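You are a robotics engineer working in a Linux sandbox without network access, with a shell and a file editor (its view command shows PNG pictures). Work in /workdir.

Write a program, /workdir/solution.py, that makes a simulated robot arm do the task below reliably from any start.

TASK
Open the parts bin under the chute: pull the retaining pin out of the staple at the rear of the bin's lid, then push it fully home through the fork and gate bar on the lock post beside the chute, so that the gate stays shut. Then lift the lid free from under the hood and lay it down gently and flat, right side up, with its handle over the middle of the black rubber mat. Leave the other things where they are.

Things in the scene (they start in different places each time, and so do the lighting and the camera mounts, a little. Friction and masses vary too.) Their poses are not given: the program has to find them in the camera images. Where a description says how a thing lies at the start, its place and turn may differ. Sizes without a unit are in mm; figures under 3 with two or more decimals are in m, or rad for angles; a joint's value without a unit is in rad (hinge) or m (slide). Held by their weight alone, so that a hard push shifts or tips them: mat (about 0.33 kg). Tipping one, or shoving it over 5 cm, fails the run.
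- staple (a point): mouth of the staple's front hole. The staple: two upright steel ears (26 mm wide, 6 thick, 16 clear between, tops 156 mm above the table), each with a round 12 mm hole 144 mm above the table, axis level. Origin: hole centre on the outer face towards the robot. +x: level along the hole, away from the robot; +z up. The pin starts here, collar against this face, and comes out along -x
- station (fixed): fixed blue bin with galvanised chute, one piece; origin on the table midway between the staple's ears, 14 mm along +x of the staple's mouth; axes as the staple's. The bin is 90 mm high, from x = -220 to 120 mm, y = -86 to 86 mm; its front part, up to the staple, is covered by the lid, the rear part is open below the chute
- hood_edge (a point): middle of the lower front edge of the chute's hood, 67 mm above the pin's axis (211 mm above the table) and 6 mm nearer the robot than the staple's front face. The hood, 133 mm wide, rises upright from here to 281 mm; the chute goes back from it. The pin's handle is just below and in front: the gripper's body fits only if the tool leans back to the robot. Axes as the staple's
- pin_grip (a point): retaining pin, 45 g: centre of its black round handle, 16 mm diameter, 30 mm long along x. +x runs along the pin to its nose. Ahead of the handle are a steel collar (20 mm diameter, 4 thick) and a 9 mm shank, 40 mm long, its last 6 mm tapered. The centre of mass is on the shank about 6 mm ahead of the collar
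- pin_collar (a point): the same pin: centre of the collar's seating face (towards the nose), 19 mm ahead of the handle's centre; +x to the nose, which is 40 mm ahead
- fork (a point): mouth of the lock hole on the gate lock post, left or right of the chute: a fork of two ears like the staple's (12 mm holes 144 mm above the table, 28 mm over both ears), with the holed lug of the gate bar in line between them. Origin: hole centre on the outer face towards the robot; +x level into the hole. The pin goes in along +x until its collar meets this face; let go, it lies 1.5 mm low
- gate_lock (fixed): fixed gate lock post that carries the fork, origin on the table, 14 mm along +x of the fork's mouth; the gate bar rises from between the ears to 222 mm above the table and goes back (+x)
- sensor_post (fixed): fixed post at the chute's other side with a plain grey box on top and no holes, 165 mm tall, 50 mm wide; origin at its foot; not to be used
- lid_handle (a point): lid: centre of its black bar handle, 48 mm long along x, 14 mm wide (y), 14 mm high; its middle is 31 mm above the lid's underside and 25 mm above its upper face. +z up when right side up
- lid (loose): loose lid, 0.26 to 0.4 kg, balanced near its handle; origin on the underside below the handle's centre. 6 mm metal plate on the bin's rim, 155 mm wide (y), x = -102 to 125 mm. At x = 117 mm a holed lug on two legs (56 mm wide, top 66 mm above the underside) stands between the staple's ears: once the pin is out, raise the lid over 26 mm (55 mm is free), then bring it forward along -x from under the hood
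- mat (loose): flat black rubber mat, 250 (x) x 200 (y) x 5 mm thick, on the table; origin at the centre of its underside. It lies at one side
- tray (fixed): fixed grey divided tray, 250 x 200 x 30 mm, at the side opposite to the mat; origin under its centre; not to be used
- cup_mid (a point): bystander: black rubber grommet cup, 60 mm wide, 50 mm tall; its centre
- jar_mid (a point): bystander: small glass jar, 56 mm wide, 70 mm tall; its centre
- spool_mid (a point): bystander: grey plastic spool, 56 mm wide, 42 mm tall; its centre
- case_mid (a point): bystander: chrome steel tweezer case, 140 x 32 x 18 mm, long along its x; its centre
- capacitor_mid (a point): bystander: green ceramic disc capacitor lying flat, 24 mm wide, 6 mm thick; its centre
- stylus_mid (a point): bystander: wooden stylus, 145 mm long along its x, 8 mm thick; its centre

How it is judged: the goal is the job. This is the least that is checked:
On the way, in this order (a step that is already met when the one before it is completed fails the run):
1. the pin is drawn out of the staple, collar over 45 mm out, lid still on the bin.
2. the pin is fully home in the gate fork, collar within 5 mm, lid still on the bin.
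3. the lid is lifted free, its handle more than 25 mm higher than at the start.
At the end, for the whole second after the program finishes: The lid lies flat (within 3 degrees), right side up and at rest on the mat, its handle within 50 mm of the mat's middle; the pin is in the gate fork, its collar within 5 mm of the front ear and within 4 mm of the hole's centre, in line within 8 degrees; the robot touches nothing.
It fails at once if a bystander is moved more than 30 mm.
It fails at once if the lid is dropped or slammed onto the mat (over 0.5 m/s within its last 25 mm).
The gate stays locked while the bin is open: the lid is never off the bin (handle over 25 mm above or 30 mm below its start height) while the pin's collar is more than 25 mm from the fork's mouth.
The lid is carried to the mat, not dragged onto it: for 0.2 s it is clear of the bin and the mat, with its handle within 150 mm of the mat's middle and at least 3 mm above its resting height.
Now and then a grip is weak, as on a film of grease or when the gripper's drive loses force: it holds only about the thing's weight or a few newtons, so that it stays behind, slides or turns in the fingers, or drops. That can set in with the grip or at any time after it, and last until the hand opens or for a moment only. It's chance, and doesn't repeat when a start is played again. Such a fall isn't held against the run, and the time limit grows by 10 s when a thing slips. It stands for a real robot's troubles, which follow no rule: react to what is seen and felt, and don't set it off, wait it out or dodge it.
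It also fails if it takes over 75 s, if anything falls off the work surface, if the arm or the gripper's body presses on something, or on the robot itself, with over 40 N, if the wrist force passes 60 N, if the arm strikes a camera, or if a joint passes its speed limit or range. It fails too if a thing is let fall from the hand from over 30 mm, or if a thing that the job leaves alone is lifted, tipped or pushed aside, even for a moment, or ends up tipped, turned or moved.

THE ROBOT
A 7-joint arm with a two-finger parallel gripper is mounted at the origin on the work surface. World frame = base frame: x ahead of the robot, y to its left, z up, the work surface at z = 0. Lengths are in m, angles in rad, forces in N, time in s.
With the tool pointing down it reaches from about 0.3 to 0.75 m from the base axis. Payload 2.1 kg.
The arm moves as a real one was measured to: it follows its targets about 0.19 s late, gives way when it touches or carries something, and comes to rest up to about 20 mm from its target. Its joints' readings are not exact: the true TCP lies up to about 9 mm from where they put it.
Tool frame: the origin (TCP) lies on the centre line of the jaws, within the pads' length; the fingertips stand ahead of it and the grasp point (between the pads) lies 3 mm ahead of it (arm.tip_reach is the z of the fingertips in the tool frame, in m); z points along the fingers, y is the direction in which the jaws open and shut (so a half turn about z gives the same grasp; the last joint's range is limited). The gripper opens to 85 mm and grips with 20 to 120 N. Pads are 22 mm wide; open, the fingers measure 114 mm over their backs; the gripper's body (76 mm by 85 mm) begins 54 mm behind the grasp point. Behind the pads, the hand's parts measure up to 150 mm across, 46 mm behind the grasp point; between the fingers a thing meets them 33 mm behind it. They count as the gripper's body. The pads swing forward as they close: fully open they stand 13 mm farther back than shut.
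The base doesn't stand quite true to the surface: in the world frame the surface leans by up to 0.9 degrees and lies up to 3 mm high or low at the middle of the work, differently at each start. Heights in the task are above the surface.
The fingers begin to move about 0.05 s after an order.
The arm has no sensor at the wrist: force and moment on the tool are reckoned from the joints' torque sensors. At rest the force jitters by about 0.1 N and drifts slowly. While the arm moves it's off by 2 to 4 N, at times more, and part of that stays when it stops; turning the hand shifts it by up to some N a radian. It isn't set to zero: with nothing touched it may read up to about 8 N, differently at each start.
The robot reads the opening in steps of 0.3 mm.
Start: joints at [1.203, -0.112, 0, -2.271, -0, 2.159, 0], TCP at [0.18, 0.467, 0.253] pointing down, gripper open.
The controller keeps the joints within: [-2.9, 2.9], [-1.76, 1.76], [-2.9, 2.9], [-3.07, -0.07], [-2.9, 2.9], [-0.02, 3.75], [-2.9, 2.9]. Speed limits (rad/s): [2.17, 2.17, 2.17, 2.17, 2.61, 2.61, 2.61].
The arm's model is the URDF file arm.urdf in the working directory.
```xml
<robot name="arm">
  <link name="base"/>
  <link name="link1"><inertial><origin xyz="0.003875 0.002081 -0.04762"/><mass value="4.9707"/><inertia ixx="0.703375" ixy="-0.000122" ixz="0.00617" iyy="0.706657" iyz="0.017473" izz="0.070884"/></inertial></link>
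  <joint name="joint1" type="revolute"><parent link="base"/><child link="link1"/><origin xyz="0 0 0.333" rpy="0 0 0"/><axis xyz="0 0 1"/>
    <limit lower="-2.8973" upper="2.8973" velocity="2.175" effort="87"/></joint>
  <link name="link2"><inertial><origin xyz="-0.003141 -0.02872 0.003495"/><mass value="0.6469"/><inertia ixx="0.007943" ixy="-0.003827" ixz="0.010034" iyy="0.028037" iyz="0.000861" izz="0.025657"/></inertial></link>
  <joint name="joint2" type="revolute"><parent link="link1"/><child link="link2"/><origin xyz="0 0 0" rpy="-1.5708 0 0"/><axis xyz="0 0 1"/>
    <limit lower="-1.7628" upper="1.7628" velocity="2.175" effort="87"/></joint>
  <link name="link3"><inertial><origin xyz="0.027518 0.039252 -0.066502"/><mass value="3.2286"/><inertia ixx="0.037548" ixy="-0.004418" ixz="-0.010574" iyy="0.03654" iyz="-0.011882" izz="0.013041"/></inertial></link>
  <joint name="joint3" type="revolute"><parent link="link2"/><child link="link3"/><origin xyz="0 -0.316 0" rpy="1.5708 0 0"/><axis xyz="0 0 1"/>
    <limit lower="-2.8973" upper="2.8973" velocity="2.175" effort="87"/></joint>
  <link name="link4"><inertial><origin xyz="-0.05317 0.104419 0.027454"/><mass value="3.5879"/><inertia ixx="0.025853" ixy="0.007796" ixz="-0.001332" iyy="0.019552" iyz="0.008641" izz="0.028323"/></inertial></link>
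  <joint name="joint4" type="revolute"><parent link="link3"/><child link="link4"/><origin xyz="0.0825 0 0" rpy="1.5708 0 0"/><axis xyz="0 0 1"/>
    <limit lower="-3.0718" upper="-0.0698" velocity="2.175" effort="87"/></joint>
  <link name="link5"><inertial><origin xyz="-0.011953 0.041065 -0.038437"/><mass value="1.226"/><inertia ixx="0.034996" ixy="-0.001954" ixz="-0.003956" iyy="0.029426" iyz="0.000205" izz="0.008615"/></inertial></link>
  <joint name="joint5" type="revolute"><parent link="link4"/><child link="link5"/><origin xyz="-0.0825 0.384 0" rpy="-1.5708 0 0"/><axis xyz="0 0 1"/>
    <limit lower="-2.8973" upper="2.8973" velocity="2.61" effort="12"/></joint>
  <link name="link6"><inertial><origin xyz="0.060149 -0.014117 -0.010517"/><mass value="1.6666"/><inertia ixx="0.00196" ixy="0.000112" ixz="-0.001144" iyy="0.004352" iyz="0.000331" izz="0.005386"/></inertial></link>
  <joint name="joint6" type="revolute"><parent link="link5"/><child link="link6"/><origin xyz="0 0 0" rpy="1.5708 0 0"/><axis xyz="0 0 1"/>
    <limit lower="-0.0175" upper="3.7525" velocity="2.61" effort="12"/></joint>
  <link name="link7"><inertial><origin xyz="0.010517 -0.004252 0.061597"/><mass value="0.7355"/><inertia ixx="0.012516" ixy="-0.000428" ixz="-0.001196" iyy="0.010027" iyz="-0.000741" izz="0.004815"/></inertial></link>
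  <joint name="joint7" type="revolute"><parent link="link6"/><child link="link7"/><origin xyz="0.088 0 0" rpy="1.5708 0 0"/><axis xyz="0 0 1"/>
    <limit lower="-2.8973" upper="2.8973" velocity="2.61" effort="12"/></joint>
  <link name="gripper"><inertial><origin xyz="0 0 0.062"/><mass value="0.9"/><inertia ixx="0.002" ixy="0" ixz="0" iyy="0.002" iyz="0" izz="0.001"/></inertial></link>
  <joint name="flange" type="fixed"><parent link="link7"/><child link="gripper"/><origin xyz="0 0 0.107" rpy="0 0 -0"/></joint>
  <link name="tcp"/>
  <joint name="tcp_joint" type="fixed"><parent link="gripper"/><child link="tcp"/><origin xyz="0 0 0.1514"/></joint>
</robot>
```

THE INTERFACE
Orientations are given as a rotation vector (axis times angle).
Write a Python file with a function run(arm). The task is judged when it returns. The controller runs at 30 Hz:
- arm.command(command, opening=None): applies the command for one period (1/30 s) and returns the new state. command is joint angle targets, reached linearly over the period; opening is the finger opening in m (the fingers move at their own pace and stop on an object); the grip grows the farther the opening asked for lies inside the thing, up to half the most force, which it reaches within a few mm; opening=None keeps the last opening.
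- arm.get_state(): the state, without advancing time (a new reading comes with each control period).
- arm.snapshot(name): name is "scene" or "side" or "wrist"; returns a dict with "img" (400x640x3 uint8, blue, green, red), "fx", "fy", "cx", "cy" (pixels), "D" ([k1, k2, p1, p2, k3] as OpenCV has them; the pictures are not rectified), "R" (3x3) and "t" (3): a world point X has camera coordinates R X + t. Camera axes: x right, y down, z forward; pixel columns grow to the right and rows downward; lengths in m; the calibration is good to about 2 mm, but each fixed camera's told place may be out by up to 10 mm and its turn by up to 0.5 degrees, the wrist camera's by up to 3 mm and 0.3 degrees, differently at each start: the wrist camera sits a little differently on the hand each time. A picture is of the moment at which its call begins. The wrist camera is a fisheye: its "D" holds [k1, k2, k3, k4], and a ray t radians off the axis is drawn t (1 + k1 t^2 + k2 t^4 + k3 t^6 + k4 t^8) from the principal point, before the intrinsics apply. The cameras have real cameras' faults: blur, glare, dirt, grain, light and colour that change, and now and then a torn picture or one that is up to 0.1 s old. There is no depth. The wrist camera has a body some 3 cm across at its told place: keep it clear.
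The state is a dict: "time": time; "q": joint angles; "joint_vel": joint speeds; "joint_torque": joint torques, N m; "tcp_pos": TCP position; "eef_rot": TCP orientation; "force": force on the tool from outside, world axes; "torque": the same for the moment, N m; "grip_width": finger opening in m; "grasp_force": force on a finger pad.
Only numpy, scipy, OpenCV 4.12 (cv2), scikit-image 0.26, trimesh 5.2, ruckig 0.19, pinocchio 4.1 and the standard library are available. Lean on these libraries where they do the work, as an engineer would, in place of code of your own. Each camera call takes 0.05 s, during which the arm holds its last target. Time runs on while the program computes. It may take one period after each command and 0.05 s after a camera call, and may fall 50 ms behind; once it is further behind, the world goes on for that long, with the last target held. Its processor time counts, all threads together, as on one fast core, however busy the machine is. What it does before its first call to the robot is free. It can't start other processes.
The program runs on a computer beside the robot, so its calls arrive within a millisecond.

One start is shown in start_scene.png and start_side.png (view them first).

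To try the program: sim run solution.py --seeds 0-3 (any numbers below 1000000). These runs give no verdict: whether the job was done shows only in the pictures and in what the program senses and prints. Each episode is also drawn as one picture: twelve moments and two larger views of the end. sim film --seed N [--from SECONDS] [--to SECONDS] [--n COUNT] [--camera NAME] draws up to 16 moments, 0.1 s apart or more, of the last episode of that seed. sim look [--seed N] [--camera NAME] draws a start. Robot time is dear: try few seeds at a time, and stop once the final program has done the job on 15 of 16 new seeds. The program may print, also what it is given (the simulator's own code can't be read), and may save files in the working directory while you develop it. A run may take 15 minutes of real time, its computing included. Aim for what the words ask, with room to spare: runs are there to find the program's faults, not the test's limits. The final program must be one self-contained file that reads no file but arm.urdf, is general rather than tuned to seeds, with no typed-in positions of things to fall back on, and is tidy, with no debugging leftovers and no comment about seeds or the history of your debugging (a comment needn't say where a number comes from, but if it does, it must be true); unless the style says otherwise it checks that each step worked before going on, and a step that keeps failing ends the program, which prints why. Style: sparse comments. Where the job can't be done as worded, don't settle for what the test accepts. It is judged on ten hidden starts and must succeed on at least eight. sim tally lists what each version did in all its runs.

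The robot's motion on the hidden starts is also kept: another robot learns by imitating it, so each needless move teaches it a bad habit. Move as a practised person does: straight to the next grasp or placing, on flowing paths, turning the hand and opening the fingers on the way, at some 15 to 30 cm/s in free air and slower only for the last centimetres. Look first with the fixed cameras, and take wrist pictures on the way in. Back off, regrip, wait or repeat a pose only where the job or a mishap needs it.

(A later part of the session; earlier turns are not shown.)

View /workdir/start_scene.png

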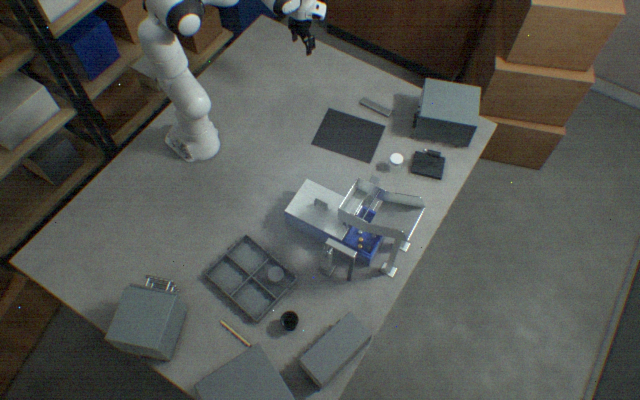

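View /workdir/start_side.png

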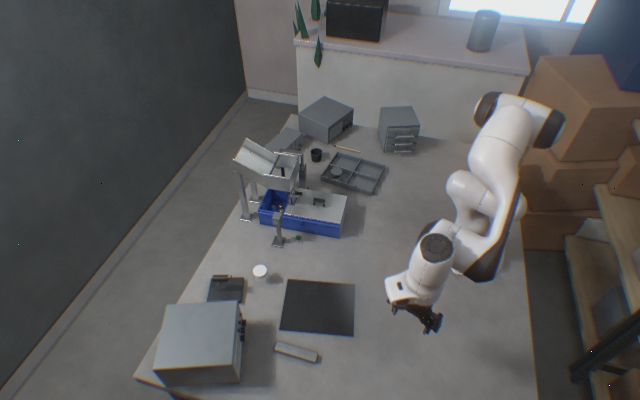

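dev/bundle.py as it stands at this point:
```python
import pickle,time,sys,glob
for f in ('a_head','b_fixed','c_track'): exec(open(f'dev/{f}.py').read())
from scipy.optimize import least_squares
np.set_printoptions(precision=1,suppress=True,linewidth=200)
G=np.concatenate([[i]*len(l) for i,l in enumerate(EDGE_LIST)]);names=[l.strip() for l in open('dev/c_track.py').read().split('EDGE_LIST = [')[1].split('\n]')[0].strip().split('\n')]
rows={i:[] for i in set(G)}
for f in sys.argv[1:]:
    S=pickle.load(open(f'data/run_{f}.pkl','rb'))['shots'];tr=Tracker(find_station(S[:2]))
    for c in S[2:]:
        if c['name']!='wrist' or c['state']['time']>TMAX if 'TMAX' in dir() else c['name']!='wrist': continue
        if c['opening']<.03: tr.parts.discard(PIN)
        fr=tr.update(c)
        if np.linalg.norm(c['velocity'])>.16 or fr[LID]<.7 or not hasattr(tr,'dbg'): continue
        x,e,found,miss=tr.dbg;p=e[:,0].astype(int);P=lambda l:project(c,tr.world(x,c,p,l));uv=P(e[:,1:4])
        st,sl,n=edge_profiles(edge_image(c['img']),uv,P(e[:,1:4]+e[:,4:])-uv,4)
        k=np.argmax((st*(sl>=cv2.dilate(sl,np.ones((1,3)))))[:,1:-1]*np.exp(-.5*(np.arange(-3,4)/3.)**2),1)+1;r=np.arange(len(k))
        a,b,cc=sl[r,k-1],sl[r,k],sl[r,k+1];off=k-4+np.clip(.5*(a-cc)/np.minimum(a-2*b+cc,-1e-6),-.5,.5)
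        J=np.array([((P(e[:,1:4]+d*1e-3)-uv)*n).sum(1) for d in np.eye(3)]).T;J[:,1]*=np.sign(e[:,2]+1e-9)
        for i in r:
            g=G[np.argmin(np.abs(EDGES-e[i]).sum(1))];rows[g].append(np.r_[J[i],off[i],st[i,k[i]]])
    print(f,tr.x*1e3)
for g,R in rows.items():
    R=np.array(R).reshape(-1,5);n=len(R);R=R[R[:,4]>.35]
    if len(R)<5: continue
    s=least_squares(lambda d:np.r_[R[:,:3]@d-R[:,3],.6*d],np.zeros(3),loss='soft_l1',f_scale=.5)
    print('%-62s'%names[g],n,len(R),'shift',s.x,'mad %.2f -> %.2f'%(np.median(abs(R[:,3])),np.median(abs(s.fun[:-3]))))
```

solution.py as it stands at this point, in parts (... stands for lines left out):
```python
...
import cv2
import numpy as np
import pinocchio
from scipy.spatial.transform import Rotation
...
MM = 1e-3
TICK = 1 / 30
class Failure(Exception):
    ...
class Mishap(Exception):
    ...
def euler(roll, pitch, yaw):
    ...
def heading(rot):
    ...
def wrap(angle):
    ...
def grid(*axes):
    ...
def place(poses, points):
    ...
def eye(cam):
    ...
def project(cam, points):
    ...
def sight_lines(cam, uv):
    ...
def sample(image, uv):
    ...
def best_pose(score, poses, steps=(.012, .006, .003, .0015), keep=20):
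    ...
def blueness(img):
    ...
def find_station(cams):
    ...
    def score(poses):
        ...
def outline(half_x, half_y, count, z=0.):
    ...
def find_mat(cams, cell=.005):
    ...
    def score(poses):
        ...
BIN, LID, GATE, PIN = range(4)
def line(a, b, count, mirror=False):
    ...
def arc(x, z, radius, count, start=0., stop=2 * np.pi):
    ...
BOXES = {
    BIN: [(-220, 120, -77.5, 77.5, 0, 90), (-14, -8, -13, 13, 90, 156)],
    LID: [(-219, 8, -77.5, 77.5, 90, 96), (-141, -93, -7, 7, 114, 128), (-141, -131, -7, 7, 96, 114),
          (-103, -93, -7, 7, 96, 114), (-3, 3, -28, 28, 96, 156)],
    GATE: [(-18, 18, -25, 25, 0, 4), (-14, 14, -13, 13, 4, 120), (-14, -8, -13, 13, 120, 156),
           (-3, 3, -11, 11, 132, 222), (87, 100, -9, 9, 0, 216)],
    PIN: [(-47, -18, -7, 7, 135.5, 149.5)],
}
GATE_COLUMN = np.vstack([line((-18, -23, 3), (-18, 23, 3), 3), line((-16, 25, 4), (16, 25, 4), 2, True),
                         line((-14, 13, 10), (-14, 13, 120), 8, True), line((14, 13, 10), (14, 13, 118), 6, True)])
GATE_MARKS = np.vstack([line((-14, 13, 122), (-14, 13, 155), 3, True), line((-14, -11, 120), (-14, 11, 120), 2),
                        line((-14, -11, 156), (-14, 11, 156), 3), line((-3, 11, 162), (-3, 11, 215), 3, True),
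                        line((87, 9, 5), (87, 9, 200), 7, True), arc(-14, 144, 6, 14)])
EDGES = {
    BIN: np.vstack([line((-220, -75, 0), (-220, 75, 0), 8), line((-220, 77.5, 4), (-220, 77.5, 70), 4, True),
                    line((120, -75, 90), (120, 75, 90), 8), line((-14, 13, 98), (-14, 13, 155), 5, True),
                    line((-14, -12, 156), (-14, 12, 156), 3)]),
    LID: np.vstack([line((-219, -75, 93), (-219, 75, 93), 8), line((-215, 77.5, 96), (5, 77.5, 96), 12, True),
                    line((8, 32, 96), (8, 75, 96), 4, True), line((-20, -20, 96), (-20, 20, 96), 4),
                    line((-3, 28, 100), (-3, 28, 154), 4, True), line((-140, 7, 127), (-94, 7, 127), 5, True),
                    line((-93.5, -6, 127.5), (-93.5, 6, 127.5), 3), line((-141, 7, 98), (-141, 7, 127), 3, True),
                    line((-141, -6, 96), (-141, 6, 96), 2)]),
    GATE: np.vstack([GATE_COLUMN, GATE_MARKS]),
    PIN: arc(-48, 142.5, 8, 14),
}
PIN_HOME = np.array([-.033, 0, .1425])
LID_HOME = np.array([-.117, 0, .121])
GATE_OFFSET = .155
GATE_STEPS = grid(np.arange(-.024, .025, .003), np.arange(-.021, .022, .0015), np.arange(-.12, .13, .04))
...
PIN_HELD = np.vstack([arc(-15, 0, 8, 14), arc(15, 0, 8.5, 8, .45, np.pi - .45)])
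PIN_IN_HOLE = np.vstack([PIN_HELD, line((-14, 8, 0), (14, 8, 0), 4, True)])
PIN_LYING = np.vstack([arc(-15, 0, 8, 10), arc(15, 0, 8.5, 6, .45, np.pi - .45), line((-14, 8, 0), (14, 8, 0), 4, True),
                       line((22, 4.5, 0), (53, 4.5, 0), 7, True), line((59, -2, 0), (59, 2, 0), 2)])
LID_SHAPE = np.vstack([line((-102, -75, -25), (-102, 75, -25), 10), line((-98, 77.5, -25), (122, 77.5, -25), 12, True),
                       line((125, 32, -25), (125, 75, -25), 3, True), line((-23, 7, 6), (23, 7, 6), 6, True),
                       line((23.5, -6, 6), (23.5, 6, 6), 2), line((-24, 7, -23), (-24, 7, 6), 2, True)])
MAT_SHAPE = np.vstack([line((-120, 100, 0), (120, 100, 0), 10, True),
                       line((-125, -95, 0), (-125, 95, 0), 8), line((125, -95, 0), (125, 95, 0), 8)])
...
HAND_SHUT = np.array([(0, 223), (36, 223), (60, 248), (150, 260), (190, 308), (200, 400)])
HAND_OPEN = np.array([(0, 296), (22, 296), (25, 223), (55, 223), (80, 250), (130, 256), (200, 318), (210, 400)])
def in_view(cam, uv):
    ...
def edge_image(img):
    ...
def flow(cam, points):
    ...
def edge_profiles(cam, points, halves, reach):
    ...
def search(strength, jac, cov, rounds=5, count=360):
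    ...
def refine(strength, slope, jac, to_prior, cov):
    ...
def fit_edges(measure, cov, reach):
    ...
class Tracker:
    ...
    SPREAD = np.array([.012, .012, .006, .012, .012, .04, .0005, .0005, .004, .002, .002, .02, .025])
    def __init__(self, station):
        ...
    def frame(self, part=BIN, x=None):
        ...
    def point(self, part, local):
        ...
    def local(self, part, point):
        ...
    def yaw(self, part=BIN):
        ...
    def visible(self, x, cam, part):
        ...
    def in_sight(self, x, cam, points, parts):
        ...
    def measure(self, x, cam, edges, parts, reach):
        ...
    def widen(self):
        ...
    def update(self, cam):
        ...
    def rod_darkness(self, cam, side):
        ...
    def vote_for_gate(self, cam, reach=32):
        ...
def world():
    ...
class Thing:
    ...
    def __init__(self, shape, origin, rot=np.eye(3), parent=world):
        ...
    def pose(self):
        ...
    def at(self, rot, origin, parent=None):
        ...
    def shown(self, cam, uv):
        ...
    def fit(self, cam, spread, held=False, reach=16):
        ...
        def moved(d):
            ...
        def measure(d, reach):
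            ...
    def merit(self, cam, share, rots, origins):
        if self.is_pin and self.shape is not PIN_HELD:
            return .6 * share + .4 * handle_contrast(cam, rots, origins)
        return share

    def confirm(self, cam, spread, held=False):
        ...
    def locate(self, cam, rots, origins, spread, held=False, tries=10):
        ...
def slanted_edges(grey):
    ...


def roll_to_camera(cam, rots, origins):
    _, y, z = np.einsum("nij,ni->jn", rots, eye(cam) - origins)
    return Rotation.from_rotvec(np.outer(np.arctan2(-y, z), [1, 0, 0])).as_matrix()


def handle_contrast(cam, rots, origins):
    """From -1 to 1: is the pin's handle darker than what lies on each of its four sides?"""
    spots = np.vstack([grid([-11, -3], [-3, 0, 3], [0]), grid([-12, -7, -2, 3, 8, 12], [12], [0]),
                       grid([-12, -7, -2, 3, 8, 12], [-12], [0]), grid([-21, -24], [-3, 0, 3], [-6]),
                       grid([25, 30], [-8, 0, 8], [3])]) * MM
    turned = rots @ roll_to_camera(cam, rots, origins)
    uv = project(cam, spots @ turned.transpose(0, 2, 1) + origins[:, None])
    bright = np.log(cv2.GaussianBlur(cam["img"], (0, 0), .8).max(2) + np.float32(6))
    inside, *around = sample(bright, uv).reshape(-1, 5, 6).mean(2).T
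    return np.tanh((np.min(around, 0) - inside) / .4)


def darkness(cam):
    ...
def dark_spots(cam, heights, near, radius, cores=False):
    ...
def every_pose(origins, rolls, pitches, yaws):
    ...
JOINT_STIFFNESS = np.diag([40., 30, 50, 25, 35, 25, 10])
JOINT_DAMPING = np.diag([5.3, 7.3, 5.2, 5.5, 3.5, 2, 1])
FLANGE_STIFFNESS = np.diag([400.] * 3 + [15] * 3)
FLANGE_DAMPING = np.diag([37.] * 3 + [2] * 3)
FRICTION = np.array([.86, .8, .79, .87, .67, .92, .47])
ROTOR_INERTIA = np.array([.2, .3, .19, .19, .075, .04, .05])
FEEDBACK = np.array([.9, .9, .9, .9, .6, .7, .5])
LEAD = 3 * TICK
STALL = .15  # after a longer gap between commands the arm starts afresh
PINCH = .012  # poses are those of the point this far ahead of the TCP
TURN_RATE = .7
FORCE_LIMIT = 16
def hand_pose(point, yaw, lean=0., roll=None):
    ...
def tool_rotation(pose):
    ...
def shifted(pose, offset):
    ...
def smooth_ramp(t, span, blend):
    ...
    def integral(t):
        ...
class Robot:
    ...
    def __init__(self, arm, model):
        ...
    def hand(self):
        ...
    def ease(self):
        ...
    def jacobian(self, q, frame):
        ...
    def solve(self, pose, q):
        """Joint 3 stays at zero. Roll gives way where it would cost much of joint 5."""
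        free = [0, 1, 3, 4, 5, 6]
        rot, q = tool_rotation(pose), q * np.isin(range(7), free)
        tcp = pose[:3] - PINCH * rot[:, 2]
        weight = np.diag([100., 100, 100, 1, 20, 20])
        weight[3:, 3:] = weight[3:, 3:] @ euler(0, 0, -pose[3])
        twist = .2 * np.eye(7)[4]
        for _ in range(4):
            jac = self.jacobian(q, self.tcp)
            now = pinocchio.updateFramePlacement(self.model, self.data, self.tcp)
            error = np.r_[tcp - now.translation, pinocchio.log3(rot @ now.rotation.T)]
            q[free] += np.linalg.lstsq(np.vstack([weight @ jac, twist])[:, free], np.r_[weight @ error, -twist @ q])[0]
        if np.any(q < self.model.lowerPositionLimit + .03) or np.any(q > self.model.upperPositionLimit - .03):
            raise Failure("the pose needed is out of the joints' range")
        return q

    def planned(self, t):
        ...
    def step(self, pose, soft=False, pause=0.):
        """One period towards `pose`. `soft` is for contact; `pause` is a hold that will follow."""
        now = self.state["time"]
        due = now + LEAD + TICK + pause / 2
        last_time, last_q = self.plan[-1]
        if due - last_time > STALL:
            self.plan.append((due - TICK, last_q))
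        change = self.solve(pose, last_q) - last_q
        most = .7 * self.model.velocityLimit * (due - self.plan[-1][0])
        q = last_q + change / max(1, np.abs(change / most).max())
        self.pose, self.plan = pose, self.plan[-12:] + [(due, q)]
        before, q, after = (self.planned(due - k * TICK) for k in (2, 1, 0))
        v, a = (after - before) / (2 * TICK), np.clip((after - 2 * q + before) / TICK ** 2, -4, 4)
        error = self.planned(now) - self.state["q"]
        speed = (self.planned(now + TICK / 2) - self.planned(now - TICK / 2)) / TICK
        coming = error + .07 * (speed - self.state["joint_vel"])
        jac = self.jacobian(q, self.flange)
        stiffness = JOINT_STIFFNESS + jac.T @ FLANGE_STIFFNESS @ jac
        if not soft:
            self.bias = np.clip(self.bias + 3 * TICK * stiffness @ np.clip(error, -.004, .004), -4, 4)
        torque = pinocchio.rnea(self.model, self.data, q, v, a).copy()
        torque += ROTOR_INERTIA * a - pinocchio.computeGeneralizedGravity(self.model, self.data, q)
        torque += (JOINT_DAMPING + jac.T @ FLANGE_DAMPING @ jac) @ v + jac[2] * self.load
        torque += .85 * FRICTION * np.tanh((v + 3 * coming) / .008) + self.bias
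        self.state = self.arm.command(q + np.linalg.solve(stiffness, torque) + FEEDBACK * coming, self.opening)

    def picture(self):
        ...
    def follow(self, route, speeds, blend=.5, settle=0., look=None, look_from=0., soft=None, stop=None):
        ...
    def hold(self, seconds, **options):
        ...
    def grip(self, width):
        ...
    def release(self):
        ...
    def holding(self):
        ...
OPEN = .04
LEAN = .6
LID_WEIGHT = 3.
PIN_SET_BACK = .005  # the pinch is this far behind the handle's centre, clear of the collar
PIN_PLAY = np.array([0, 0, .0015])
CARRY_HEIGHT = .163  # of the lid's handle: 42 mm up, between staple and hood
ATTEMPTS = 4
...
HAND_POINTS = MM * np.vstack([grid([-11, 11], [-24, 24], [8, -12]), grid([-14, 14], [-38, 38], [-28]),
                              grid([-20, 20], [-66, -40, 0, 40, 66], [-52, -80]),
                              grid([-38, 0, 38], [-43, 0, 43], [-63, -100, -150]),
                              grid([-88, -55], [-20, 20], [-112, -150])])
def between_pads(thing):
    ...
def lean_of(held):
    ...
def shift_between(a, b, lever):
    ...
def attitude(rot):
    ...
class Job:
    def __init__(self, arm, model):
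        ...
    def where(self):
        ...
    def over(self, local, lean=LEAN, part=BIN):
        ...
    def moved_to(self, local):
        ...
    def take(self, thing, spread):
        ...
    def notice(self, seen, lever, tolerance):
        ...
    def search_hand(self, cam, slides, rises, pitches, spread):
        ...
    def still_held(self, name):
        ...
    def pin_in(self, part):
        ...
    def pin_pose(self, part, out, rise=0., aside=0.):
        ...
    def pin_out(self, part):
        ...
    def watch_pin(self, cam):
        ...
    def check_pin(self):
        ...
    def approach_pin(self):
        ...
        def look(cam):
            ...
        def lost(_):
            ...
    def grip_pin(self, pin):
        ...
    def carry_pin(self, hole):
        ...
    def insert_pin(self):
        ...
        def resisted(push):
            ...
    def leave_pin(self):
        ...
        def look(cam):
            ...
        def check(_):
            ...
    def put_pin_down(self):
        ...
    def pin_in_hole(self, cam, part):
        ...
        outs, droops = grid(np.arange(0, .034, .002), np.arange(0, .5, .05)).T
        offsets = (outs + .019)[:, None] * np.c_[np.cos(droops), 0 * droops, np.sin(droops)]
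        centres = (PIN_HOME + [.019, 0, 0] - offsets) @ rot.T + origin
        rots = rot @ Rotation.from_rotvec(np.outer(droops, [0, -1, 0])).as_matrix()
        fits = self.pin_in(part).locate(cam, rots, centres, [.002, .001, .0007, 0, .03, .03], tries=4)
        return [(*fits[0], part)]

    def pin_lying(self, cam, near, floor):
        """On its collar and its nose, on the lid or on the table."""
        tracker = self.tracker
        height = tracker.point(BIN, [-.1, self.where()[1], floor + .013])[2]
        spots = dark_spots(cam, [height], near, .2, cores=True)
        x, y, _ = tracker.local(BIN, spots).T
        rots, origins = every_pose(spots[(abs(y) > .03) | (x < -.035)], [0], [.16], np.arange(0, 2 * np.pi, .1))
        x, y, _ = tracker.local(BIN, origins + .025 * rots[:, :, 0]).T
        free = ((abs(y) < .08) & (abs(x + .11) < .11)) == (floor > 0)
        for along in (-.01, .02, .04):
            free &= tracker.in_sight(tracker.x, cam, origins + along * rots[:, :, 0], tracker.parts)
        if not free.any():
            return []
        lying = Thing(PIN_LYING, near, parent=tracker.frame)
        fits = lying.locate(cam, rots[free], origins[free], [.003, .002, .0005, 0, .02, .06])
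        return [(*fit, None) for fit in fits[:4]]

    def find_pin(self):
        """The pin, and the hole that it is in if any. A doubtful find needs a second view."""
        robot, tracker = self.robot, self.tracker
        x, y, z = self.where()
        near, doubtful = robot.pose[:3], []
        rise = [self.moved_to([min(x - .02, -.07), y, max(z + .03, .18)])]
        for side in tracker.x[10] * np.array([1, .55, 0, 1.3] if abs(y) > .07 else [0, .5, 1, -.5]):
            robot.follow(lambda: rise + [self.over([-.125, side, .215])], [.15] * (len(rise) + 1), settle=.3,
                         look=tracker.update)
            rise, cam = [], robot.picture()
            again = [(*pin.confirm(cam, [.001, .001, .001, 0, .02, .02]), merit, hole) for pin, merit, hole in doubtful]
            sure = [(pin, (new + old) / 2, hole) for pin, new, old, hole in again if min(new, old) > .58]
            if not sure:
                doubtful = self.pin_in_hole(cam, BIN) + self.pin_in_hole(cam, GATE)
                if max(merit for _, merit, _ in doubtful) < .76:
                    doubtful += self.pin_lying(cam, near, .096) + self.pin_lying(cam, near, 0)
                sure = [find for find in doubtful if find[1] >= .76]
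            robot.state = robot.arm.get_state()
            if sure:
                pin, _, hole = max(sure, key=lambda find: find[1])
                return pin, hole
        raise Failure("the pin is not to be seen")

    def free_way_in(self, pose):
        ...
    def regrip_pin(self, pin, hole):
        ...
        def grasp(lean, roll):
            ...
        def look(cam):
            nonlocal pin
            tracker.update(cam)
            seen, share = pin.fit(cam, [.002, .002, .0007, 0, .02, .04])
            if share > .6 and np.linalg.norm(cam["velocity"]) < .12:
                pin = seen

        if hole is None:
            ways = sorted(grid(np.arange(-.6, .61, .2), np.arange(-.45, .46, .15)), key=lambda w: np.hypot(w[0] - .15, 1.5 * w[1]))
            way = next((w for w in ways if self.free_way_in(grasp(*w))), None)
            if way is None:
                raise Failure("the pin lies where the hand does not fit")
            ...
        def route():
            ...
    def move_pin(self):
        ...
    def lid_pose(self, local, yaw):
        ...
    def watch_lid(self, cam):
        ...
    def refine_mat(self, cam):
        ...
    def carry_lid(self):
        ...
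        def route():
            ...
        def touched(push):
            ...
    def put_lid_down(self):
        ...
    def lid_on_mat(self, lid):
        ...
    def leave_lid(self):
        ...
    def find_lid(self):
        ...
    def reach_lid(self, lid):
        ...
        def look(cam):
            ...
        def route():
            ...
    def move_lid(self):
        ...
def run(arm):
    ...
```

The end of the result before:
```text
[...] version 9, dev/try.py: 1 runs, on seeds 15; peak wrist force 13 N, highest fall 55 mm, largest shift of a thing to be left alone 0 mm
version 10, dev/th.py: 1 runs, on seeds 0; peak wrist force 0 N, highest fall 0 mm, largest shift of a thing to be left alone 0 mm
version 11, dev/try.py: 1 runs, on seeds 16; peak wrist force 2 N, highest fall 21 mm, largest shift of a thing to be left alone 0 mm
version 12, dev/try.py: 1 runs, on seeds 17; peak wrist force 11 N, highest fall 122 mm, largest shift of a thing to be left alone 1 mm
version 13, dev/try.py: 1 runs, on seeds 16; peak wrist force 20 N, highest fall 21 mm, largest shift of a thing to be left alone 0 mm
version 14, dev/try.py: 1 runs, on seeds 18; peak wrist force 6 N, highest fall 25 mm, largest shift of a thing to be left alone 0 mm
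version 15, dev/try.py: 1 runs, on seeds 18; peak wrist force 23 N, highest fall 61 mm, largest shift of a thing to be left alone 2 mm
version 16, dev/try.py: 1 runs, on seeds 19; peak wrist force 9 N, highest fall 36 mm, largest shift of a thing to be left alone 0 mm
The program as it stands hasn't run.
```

```bash
cd /workdir && cat dev/t5.py; ls data | tr '\n' ' '; python - <<'P'
import pickle,glob,numpy as np
for f in sorted(glob.glob('data/run_*.pkl')):
    d=pickle.load(open(f,'rb'));L=d['log']
    try:
        g=np.array([(s['time'],s['grasp_force'],s['grip_width']) for s in L if s.get('op')==0])
        print(f,len(L),len(g),np.percentile(g[:,1],[10,15,50,90]).round(1))
    except Exception as e: print(f,e)
P
```

```text
import pickle,time,sys
exec(open('solution.py').read())
np.set_printoptions(precision=0,suppress=True,linewidth=220)
for s,ts in ((15,[8.1]),(16,[7.9]),(17,[7.9,15.7]),(18,[8.6,11,20.1,22.7]),(19,[8,10.5]),(12,[3.1,9.1]),(7,[3.2,9.4]),(6,[3,9.1]),(13,[3.1,9.4]),(10,[3,9])):
    S=pickle.load(open(f'data/run_{s}.pkl','rb'))['shots'];j=Job.__new__(Job);j.tracker=tr=Tracker(find_station(S[:2]))
    for c in S[2:]:
        c['edges']=edge_image(c['img'])
        if c['opening']<.03: tr.parts.discard(PIN)
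        tr.update(c)
        if ts and c['state']['time']>=ts[0]:
            ts.pop(0);j.where=lambda:tr.local(BIN,c['hand'][1]);t=time.time();n=c['hand'][1]
            if GATE not in tr.parts: tr.x[10]=.155*(2*tr.rods.argmax()-1)
            F=j.pin_in_hole(c,BIN)+j.pin_in_hole(c,GATE)+j.pin_lying(c,n,.096)[:1]+j.pin_lying(c,n,0)[:2]
            print(s,'%.1f'%c['state']['time'],'%.1fs'%(time.time()-t),*['| %.2f %s %d d%.2f'%(f,tr.local(BIN,p.pose()[1])*1e3,heading(p.pose()[0])*57,sample(darkness(c),project(c,p.pose()[1]+np.outer([-.01,0,.01],p.pose()[0][:,0]))).mean()) if p else '| -' for p,f,h in F])
ex_614.pkl ex_640.pkl run_10.pkl run_11.pkl run_12.pkl run_13.pkl run_15.pkl run_16.pkl run_17.pkl run_18.pkl run_19.pkl run_2.pkl run_3.pkl run_4.pkl run_5.pkl run_6.pkl run_7.pkl run_8.pkl run_9.pkl start_0.pkl start_1.pkl start_10.pkl start_11.pkl start_12.pkl start_13.pkl start_14.pkl start_15.pkl start_16.pkl start_17.pkl start_18.pkl start_19.pkl start_2.pkl start_20.pkl start_21.pkl start_22.pkl start_23.pkl start_3.pkl start_4.pkl start_5.pkl start_6.pkl start_7.pkl start_8.pkl start_9.pkl data/run_10.pkl 418 209 [58.7 58.7 58.7 60. ]
data/run_11.pkl 411 204 [59.1 59.1 59.2 60.3]
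data/run_12.pkl 398 197 [58.6 58.7 58.7 61.4]
data/run_13.pkl 408 206 [58.4 58.4 58.5 61.3]
data/run_15.pkl 199 51 [ 0.   0.  58.4 58.4]
data/run_16.pkl 867 323 [ 0.   0.  59.9 61. ]
data/run_17.pkl 753 327 [ 0.   0.  60.2 60.7]
data/run_18.pkl 535 61 [ 0.   0.  34.8 59. ]
data/run_19.pkl 860 367 [ 0.  56.5 60.4 60.5]
data/run_2.pkl 201 99 [59.1 59.1 59.2 59.2]
data/run_3.pkl 205 98 [58.9 58.9 58.9 59. ]
data/run_4.pkl 414 207 [58.7 58.7 58.9 60.5]
data/run_5.pkl 428 220 [58.4 58.4 58.5 60.5]
data/run_6.pkl 423 218 [58.8 58.8 60.9 61.5]
data/run_7.pkl 420 218 [58.7 58.8 59.5 60.4]
data/run_8.pkl 416 213 [58.6 58.6 58.9 60.3]
data/run_9.pkl 415 208 [58.8 58.9 58.9 61.3]
```

```bash
cd /workdir && python - <<'P'
import re
def sub(f,a,b):
    s=open(f).read(); assert s.count(a)==1,(f,a); open(f,'w').write(s.replace(a,b))
f='dev/d_arm.py'
sub(f,'''        if np.any(q < self.model.lowerPositionLimit + .03) or np.any(q > self.model.upperPositionLimit - .03):
            raise Failure("the pose needed is out of the joints' range")
        return q
''','''        return q

    def in_range(self, q):
        return np.all(q > self.model.lowerPositionLimit + .05) and np.all(q < self.model.upperPositionLimit - .05)

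    def reaches(self, pose):
        q = self.plan[-1][1]
        for between in np.linspace(self.pose, pose, 8):
            q = self.solve(between, q)
            if not self.in_range(q):
                return False
        pinocchio.framesForwardKinematics(self.model, self.data, q)
        return np.linalg.norm(pinocchio.log3(tool_rotation(pose).T @ self.data.oMf[self.tcp].rotation)) < .08
''')
sub(f,'''        self.pose, self.plan = pose, self.plan[-12:]''','''        if not self.in_range(q):
            raise Failure("the pose needed is out of the joints' range")
        self.pose, self.plan = pose, self.plan[-12:]''')
f='dev/e_job.py'
sub(f,'''    def pin_lying(self, cam, near, floor):
        """On its collar and its nose, on the lid or on the table."""
        tracker = self.tracker
        height = tracker.point(BIN, [-.1, self.where()[1], floor + .013])[2]
        spots = dark_spots(cam, [height], near, .2, cores=True)
        x, y, _ = tracker.local(BIN, spots).T
        rots, origins = every_pose(spots[(abs(y) > .03) | (x < -.035)], [0], [.16], np.arange(0, 2 * np.pi, .1))
        x, y, _ = tracker.local(BIN, origins + .025 * rots[:, :, 0]).T
        free = ((abs(y) < .08) & (abs(x + .11) < .11)) == (floor > 0)
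''','''    def pin_lying(self, cam, floor):
        """On its collar and its nose, on the lid or on the table by the gate."""
        tracker, on_lid = self.tracker, floor > 0
        near = tracker.point(BIN, [-.11, 0 if on_lid else tracker.x[10], floor + .013])
        spots = dark_spots(cam, [near[2]], near, .16, cores=True)
        x, y, _ = tracker.local(BIN, spots).T
        spots = spots[(abs(y) < .085) & ((abs(y) > .03) | (x < -.035)) if on_lid else abs(abs(y) - .165) < .08]
        spots = spots[np.argsort(-sample(darkness(cam), project(cam, spots[None]))[0])[:150]] if len(spots) else spots
        rots, origins = every_pose(spots, [0], [.16], np.arange(0, 2 * np.pi, .1))
        x, y, _ = tracker.local(BIN, origins + .025 * rots[:, :, 0]).T
        free = ((abs(y) < .08) & (abs(x + .11) < .11)) == on_lid
''')
sub(f,"        near, doubtful = robot.pose[:3], []\n        rise = [self.moved_to([min(x - .02","        doubtful = []\n        rise = [self.moved_to([min(x - .02")
sub(f,"self.pin_lying(cam, near, .096) + self.pin_lying(cam, near, 0)","self.pin_lying(cam, .096) + self.pin_lying(cam, 0)")
sub(f,'''            seen, share = pin.fit(cam, [.002, .002, .0007, 0, .02, .04])
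            if share > .6 and np.linalg.norm(cam["velocity"]) < .12:
                pin = seen

        if hole is None:
            ways = sorted(grid(np.arange(-.6, .61, .2), np.arange(-.45, .46, .15)), key=lambda w: np.hypot(w[0] - .15, 1.5 * w[1]))
            way = next((w for w in ways if self.free_way_in(grasp(*w))), None)
''','''            seen, share = pin.fit(cam, [.002, .002, .0007, 0, .02, .04])
            if share > .6 and np.linalg.norm(cam["velocity"]) < .12:
                pin = seen

        if hole is None:
            ways = grid(np.arange(-.6, .61, .2), np.arange(-.45, .46, .15))
            ways = ways[np.argsort(np.hypot(ways[:, 0] - .15, 1.5 * ways[:, 1]))]
            way = next((w for w in ways if self.free_way_in(grasp(*w)) and robot.reaches(grasp(*w))), None)
''')
sub('dev/t5.py',"j.pin_lying(c,n,.096)[:1]+j.pin_lying(c,n,0)[:2]","j.pin_lying(c,.096)[:1]+j.pin_lying(c,0)[:2]")
P
cat dev/[a-e]_*.py > solution.py; python dev/t5.py
```

```text
15 8.1 1.0s | -0.05 [-42.  -1. 137.] -9 d0.01 | 0.12 [-41. 160. 125.] -12 d0.40 | 0.49 [-28.  38. 108.] 72 d0.31 | 0.72 [-14. 121.  11.] 104 d0.74 | 0.72 [-13. 122.  11.] 116 d0.66
16 8.0 0.5s | 0.32 [-36.  -1. 143.] -2 d0.19 | 0.32 [-36. 159. 138.] -4 d0.14 | 0.81 [-72.  72. 109.] -57 d0.37 | 0.45 [-208.   88.   14.] -2 d0.14 | 0.43 [-203.   87.   14.] -8 d0.14
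17 8.0 0.4s | 0.59 [-45.  -0. 143.] -2 d0.56 | 0.32 [-59. 157. 143.] -3 d0.30 | 0.61 [  6. -48. 107.] -105 d0.73 | 0.76 [-55. 132.  12.] -15 d0.68 | 0.73 [-54. 132.  13.] -16 d0.64
17 15.8 0.5s | 0.51 [-40.  -1. 143.] -2 d0.38 | 0.26 [-37. 158. 143.] -4 d0.29 | 0.58 [-121.   16.  109.] 169 d0.42 | 0.69 [-197.  146.   16.] 14 d0.65 | 0.68 [-198.  148.   15.] 3 d0.50
18 8.6 0.4s | 0.23 [-46.   0. 143.] -9 d0.19 | 0.00 [-36. 157. 134.] -9 d0.14 | 0.55 [-218.   83.  111.] -96 d0.34 | 0.60 [-153.  194.   14.] 104 d0.20 | 0.43 [-60. 243.  11.] 96 d0.23
18 11.0 0.6s | 0.46 [-45.   0. 129.] -9 d0.19 | -0.10 [-37. 157. 134.] -9 d0.13 | 0.44 [-132.   -3.  109.] -125 d0.23 | 0.61 [-64. 149.  12.] -71 d0.34 | 0.59 [-65. 146.  12.] 97 d0.39
18 20.2 0.5s | 0.19 [-45.   0. 143.] -9 d0.19 | 0.03 [-62. 157. 129.] -9 d0.07 | 0.63 [-215.   84.  111.] -100 d0.36 | 0.60 [-157.  192.   14.] 98 d0.28 | 0.47 [-157.  194.   14.] 80 d0.20
18 22.8 0.6s | 0.50 [-52.   0. 135.] -9 d0.25 | -0.10 [-36. 157. 140.] -9 d0.17 | 0.47 [-148.   -1.  110.] -129 d0.23 | 0.59 [-64. 148.  12.] -70 d0.36 | 0.55 [-132.  192.   13.] 36 d0.31
19 8.0 0.5s | -0.22 [-60.   0. 131.] -10 d0.05 | 0.30 [-32. 154. 142.] -10 d0.83 | 0.58 [-128.   24.  109.] -16 d0.28 | 0.68 [-90. 162.  12.] -62 d0.47 | 0.65 [-92. 160.  13.] -77 d0.54
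19 10.8 0.6s | 0.38 [-46.   1. 136.] -9 d0.21 | -0.05 [-57. 154. 135.] -10 d0.01 | 0.63 [-225.   62.  111.] -16 d0.28 | 0.82 [-90. 160.  13.] 104 d0.53 | 0.76 [-90. 161.  13.] 115 d0.54
12 3.3 0.6s | 0.94 [-32.   0. 143.] -7 d0.80 | 0.43 [-45. 161. 142.] -9 d0.74 | 0.60 [-36.  83. 108.] -90 d0.50 | 0.47 [-35. 132.  11.] -7 d0.18 | 0.44 [-38. 140.  11.] 57 d0.23
12 9.2 0.6s | -0.14 [-57.  -0. 136.] -7 d0.12 | 0.89 [-41. 156. 142.] -8 d0.66 | 0.55 [-115.  -77.  108.] 155 d0.65 | 0.52 [-65. 111.  11.] 10 d0.33 | 0.45 [-66. 111.  11.] 45 d0.36
7 3.3 0.5s | 0.49 [-33.   0. 143.] -5 d0.20 | 0.30 [-62. 155. 128.] -6 d0.46 | 0.50 [-142.    1.  110.] 115 d0.15 | 0.52 [-211.  172.   15.] 125 d0.48 | 0.51 [-195.  209.   14.] 98 d0.34
7 9.4 0.5s | 0.15 [-40.   0. 130.] -6 d0.28 | 0.55 [-40. 152. 143.] -6 d0.34 | 0.55 [-53. -71. 109.] 150 d0.30 | 0.50 [-122.  163.   13.] 9 d0.27 | 0.49 [-144.  165.   13.] 9 d0.31
6 3.1 0.4s | 0.84 [-33.  -0. 143.] -2 d0.49 | 0.16 [ -61. -155.  128.] -2 d0.01 | 0.53 [-147.    6.  109.] 130 d0.20 | 0.44 [  30. -132.   12.] -39 d0.16 | 0.42 [  14. -126.   12.] 0 d0.18
6 9.3 0.4s | 0.25 [-33.   0. 133.] -2 d0.24 | 0.69 [ -23. -152.  142.] -1 d0.33 | 0.53 [-14. -30. 108.] -85 d0.23 | 0.55 [-126.  -86.   14.] -21 d0.21 | 0.50 [-120.  -85.   14.] -159 d0.19
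13 3.2 0.5s | 0.94 [-31.  -0. 142.] -5 d0.52 | -0.09 [-62. 159. 129.] -5 d0.00 | 0.71 [-85.  81. 109.] -3 d0.36 | 0.65 [-10. 129.  13.] 124 d0.42 | 0.64 [ -2. 122.  13.] -2 d0.47
13 9.5 0.5s | 0.38 [-32.   0. 143.] -5 d0.20 | 0.88 [-35. 159. 141.] -5 d0.54 | 0.57 [-123.   31.  109.] 169 d0.42 | 0.56 [-1. 98. 12.] 64 d0.38 | 0.56 [-0. 97. 12.] 80 d0.41
10 3.1 0.5s | 0.91 [-32.  -0. 143.] -7 d0.61 | -0.08 [-55. 152. 133.] -7 d0.00 | 0.69 [-25.  85. 109.] -93 d0.35 | 0.54 [-160.  209.   13.] 36 d0.51 | 0.48 [-190.  206.   13.] 34 d0.51
10 9.2 0.5s | 0.22 [-34.  -0. 135.] -7 d0.26 | 0.64 [-26. 154. 141.] -8 d0.53 | 0.51 [-112.   24.  109.] 141 d0.37 | 0.48 [-128.  226.   13.] 80 d0.38 | 0.48 [-132.  217.   13.] 51 d0.41
```

```bash
cd /workdir && python - <<'P'
def sub(f,a,b):
    s=open(f).read(); assert s.count(a)==1,(f,a); open(f,'w').write(s.replace(a,b))
f='dev/c_track.py'
sub(f,"handle_contrast(cam, rots, origins)\n","handle_contrast(cam, rots, origins, 4 if self.shape is PIN_LYING else 3)\n")
sub(f,"def handle_contrast(cam, rots, origins):","def handle_contrast(cam, rots, origins, sides):")
sub(f,"than what lies on each of its four sides?","than what lies left, right, behind and ahead of it?")
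sub(f,"np.min(around, 0)","np.min(around[:sides], 0)")
P
cat dev/[a-e]_*.py > solution.py; python dev/t5.py | cut -d'|' -f1-3
```

```text
15 8.1 0.9s | 0.30 [-43.  -0. 143.] -10 d0.12 | 0.15 [-43. 160. 124.] -12 d0.39 
16 8.0 0.5s | 0.42 [-43.   0. 143.] -3 d0.25 | 0.39 [-43. 158. 141.] -4 d0.14 
17 8.0 0.6s | 0.64 [-45.  -0. 143.] -2 d0.56 | 0.24 [-36. 158. 139.] -4 d0.29 
17 15.8 0.5s | 0.50 [-41.  -0. 142.] -2 d0.40 | 0.28 [-37. 158. 143.] -4 d0.29 
18 8.6 0.5s | 0.23 [-46.   0. 143.] -9 d0.19 | 0.24 [-42. 157. 142.] -9 d0.12 
18 11.0 0.5s | 0.53 [-48.   1. 134.] -9 d0.17 | -0.10 [-37. 157. 134.] -9 d0.13 
18 20.2 0.4s | 0.18 [-42.   0. 129.] -9 d0.16 | 0.18 [-51. 157. 141.] -9 d0.11 
18 22.8 0.5s | 0.50 [-43.  -0. 128.] -9 d0.18 | -0.10 [-36. 157. 140.] -9 d0.17 
19 8.0 0.6s | 0.00 [-50.   0. 126.] -10 d0.28 | 0.39 [-32. 154. 142.] -10 d0.83 
19 10.8 0.6s | 0.41 [-38.  -0. 131.] -9 d0.13 | 0.17 [-26. 154. 140.] -10 d0.24 
12 3.3 0.6s | 0.94 [-32.   0. 143.] -7 d0.80 | 0.43 [-45. 161. 142.] -9 d0.74 
12 9.2 0.6s | 0.35 [-31.   1. 134.] -7 d0.27 | 0.89 [-41. 156. 142.] -8 d0.66 
7 3.3 0.7s | 0.63 [-33.   0. 143.] -5 d0.20 | 0.30 [-35. 155. 134.] -5 d0.25 
7 9.4 0.7s | 0.41 [-31.   0. 134.] -6 d0.32 | 0.58 [-40. 152. 143.] -6 d0.34 
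6 3.1 0.5s | 0.86 [-33.  -0. 143.] -2 d0.49 | 0.13 [ -47. -155.  136.] -2 d0.00 
6 9.3 0.5s | 0.39 [-34.  -0. 133.] -2 d0.25 | 0.78 [ -23. -152.  142.] -1 d0.33 
13 3.2 0.5s | 0.91 [-32.   0. 143.] -5 d0.52 | 0.05 [-59. 160. 143.] -4 d0.00 
13 9.5 0.6s | 0.38 [-32.   0. 143.] -5 d0.20 | 0.88 [-35. 159. 141.] -5 d0.54 
10 3.1 0.6s | 0.91 [-32.  -0. 143.] -7 d0.61 | 0.08 [-51. 152. 143.] -7 d0.01 
10 9.2 0.6s | 0.25 [-38.   1. 136.] -7 d0.19 | 0.74 [-28. 153. 143.] -8 d0.55
```

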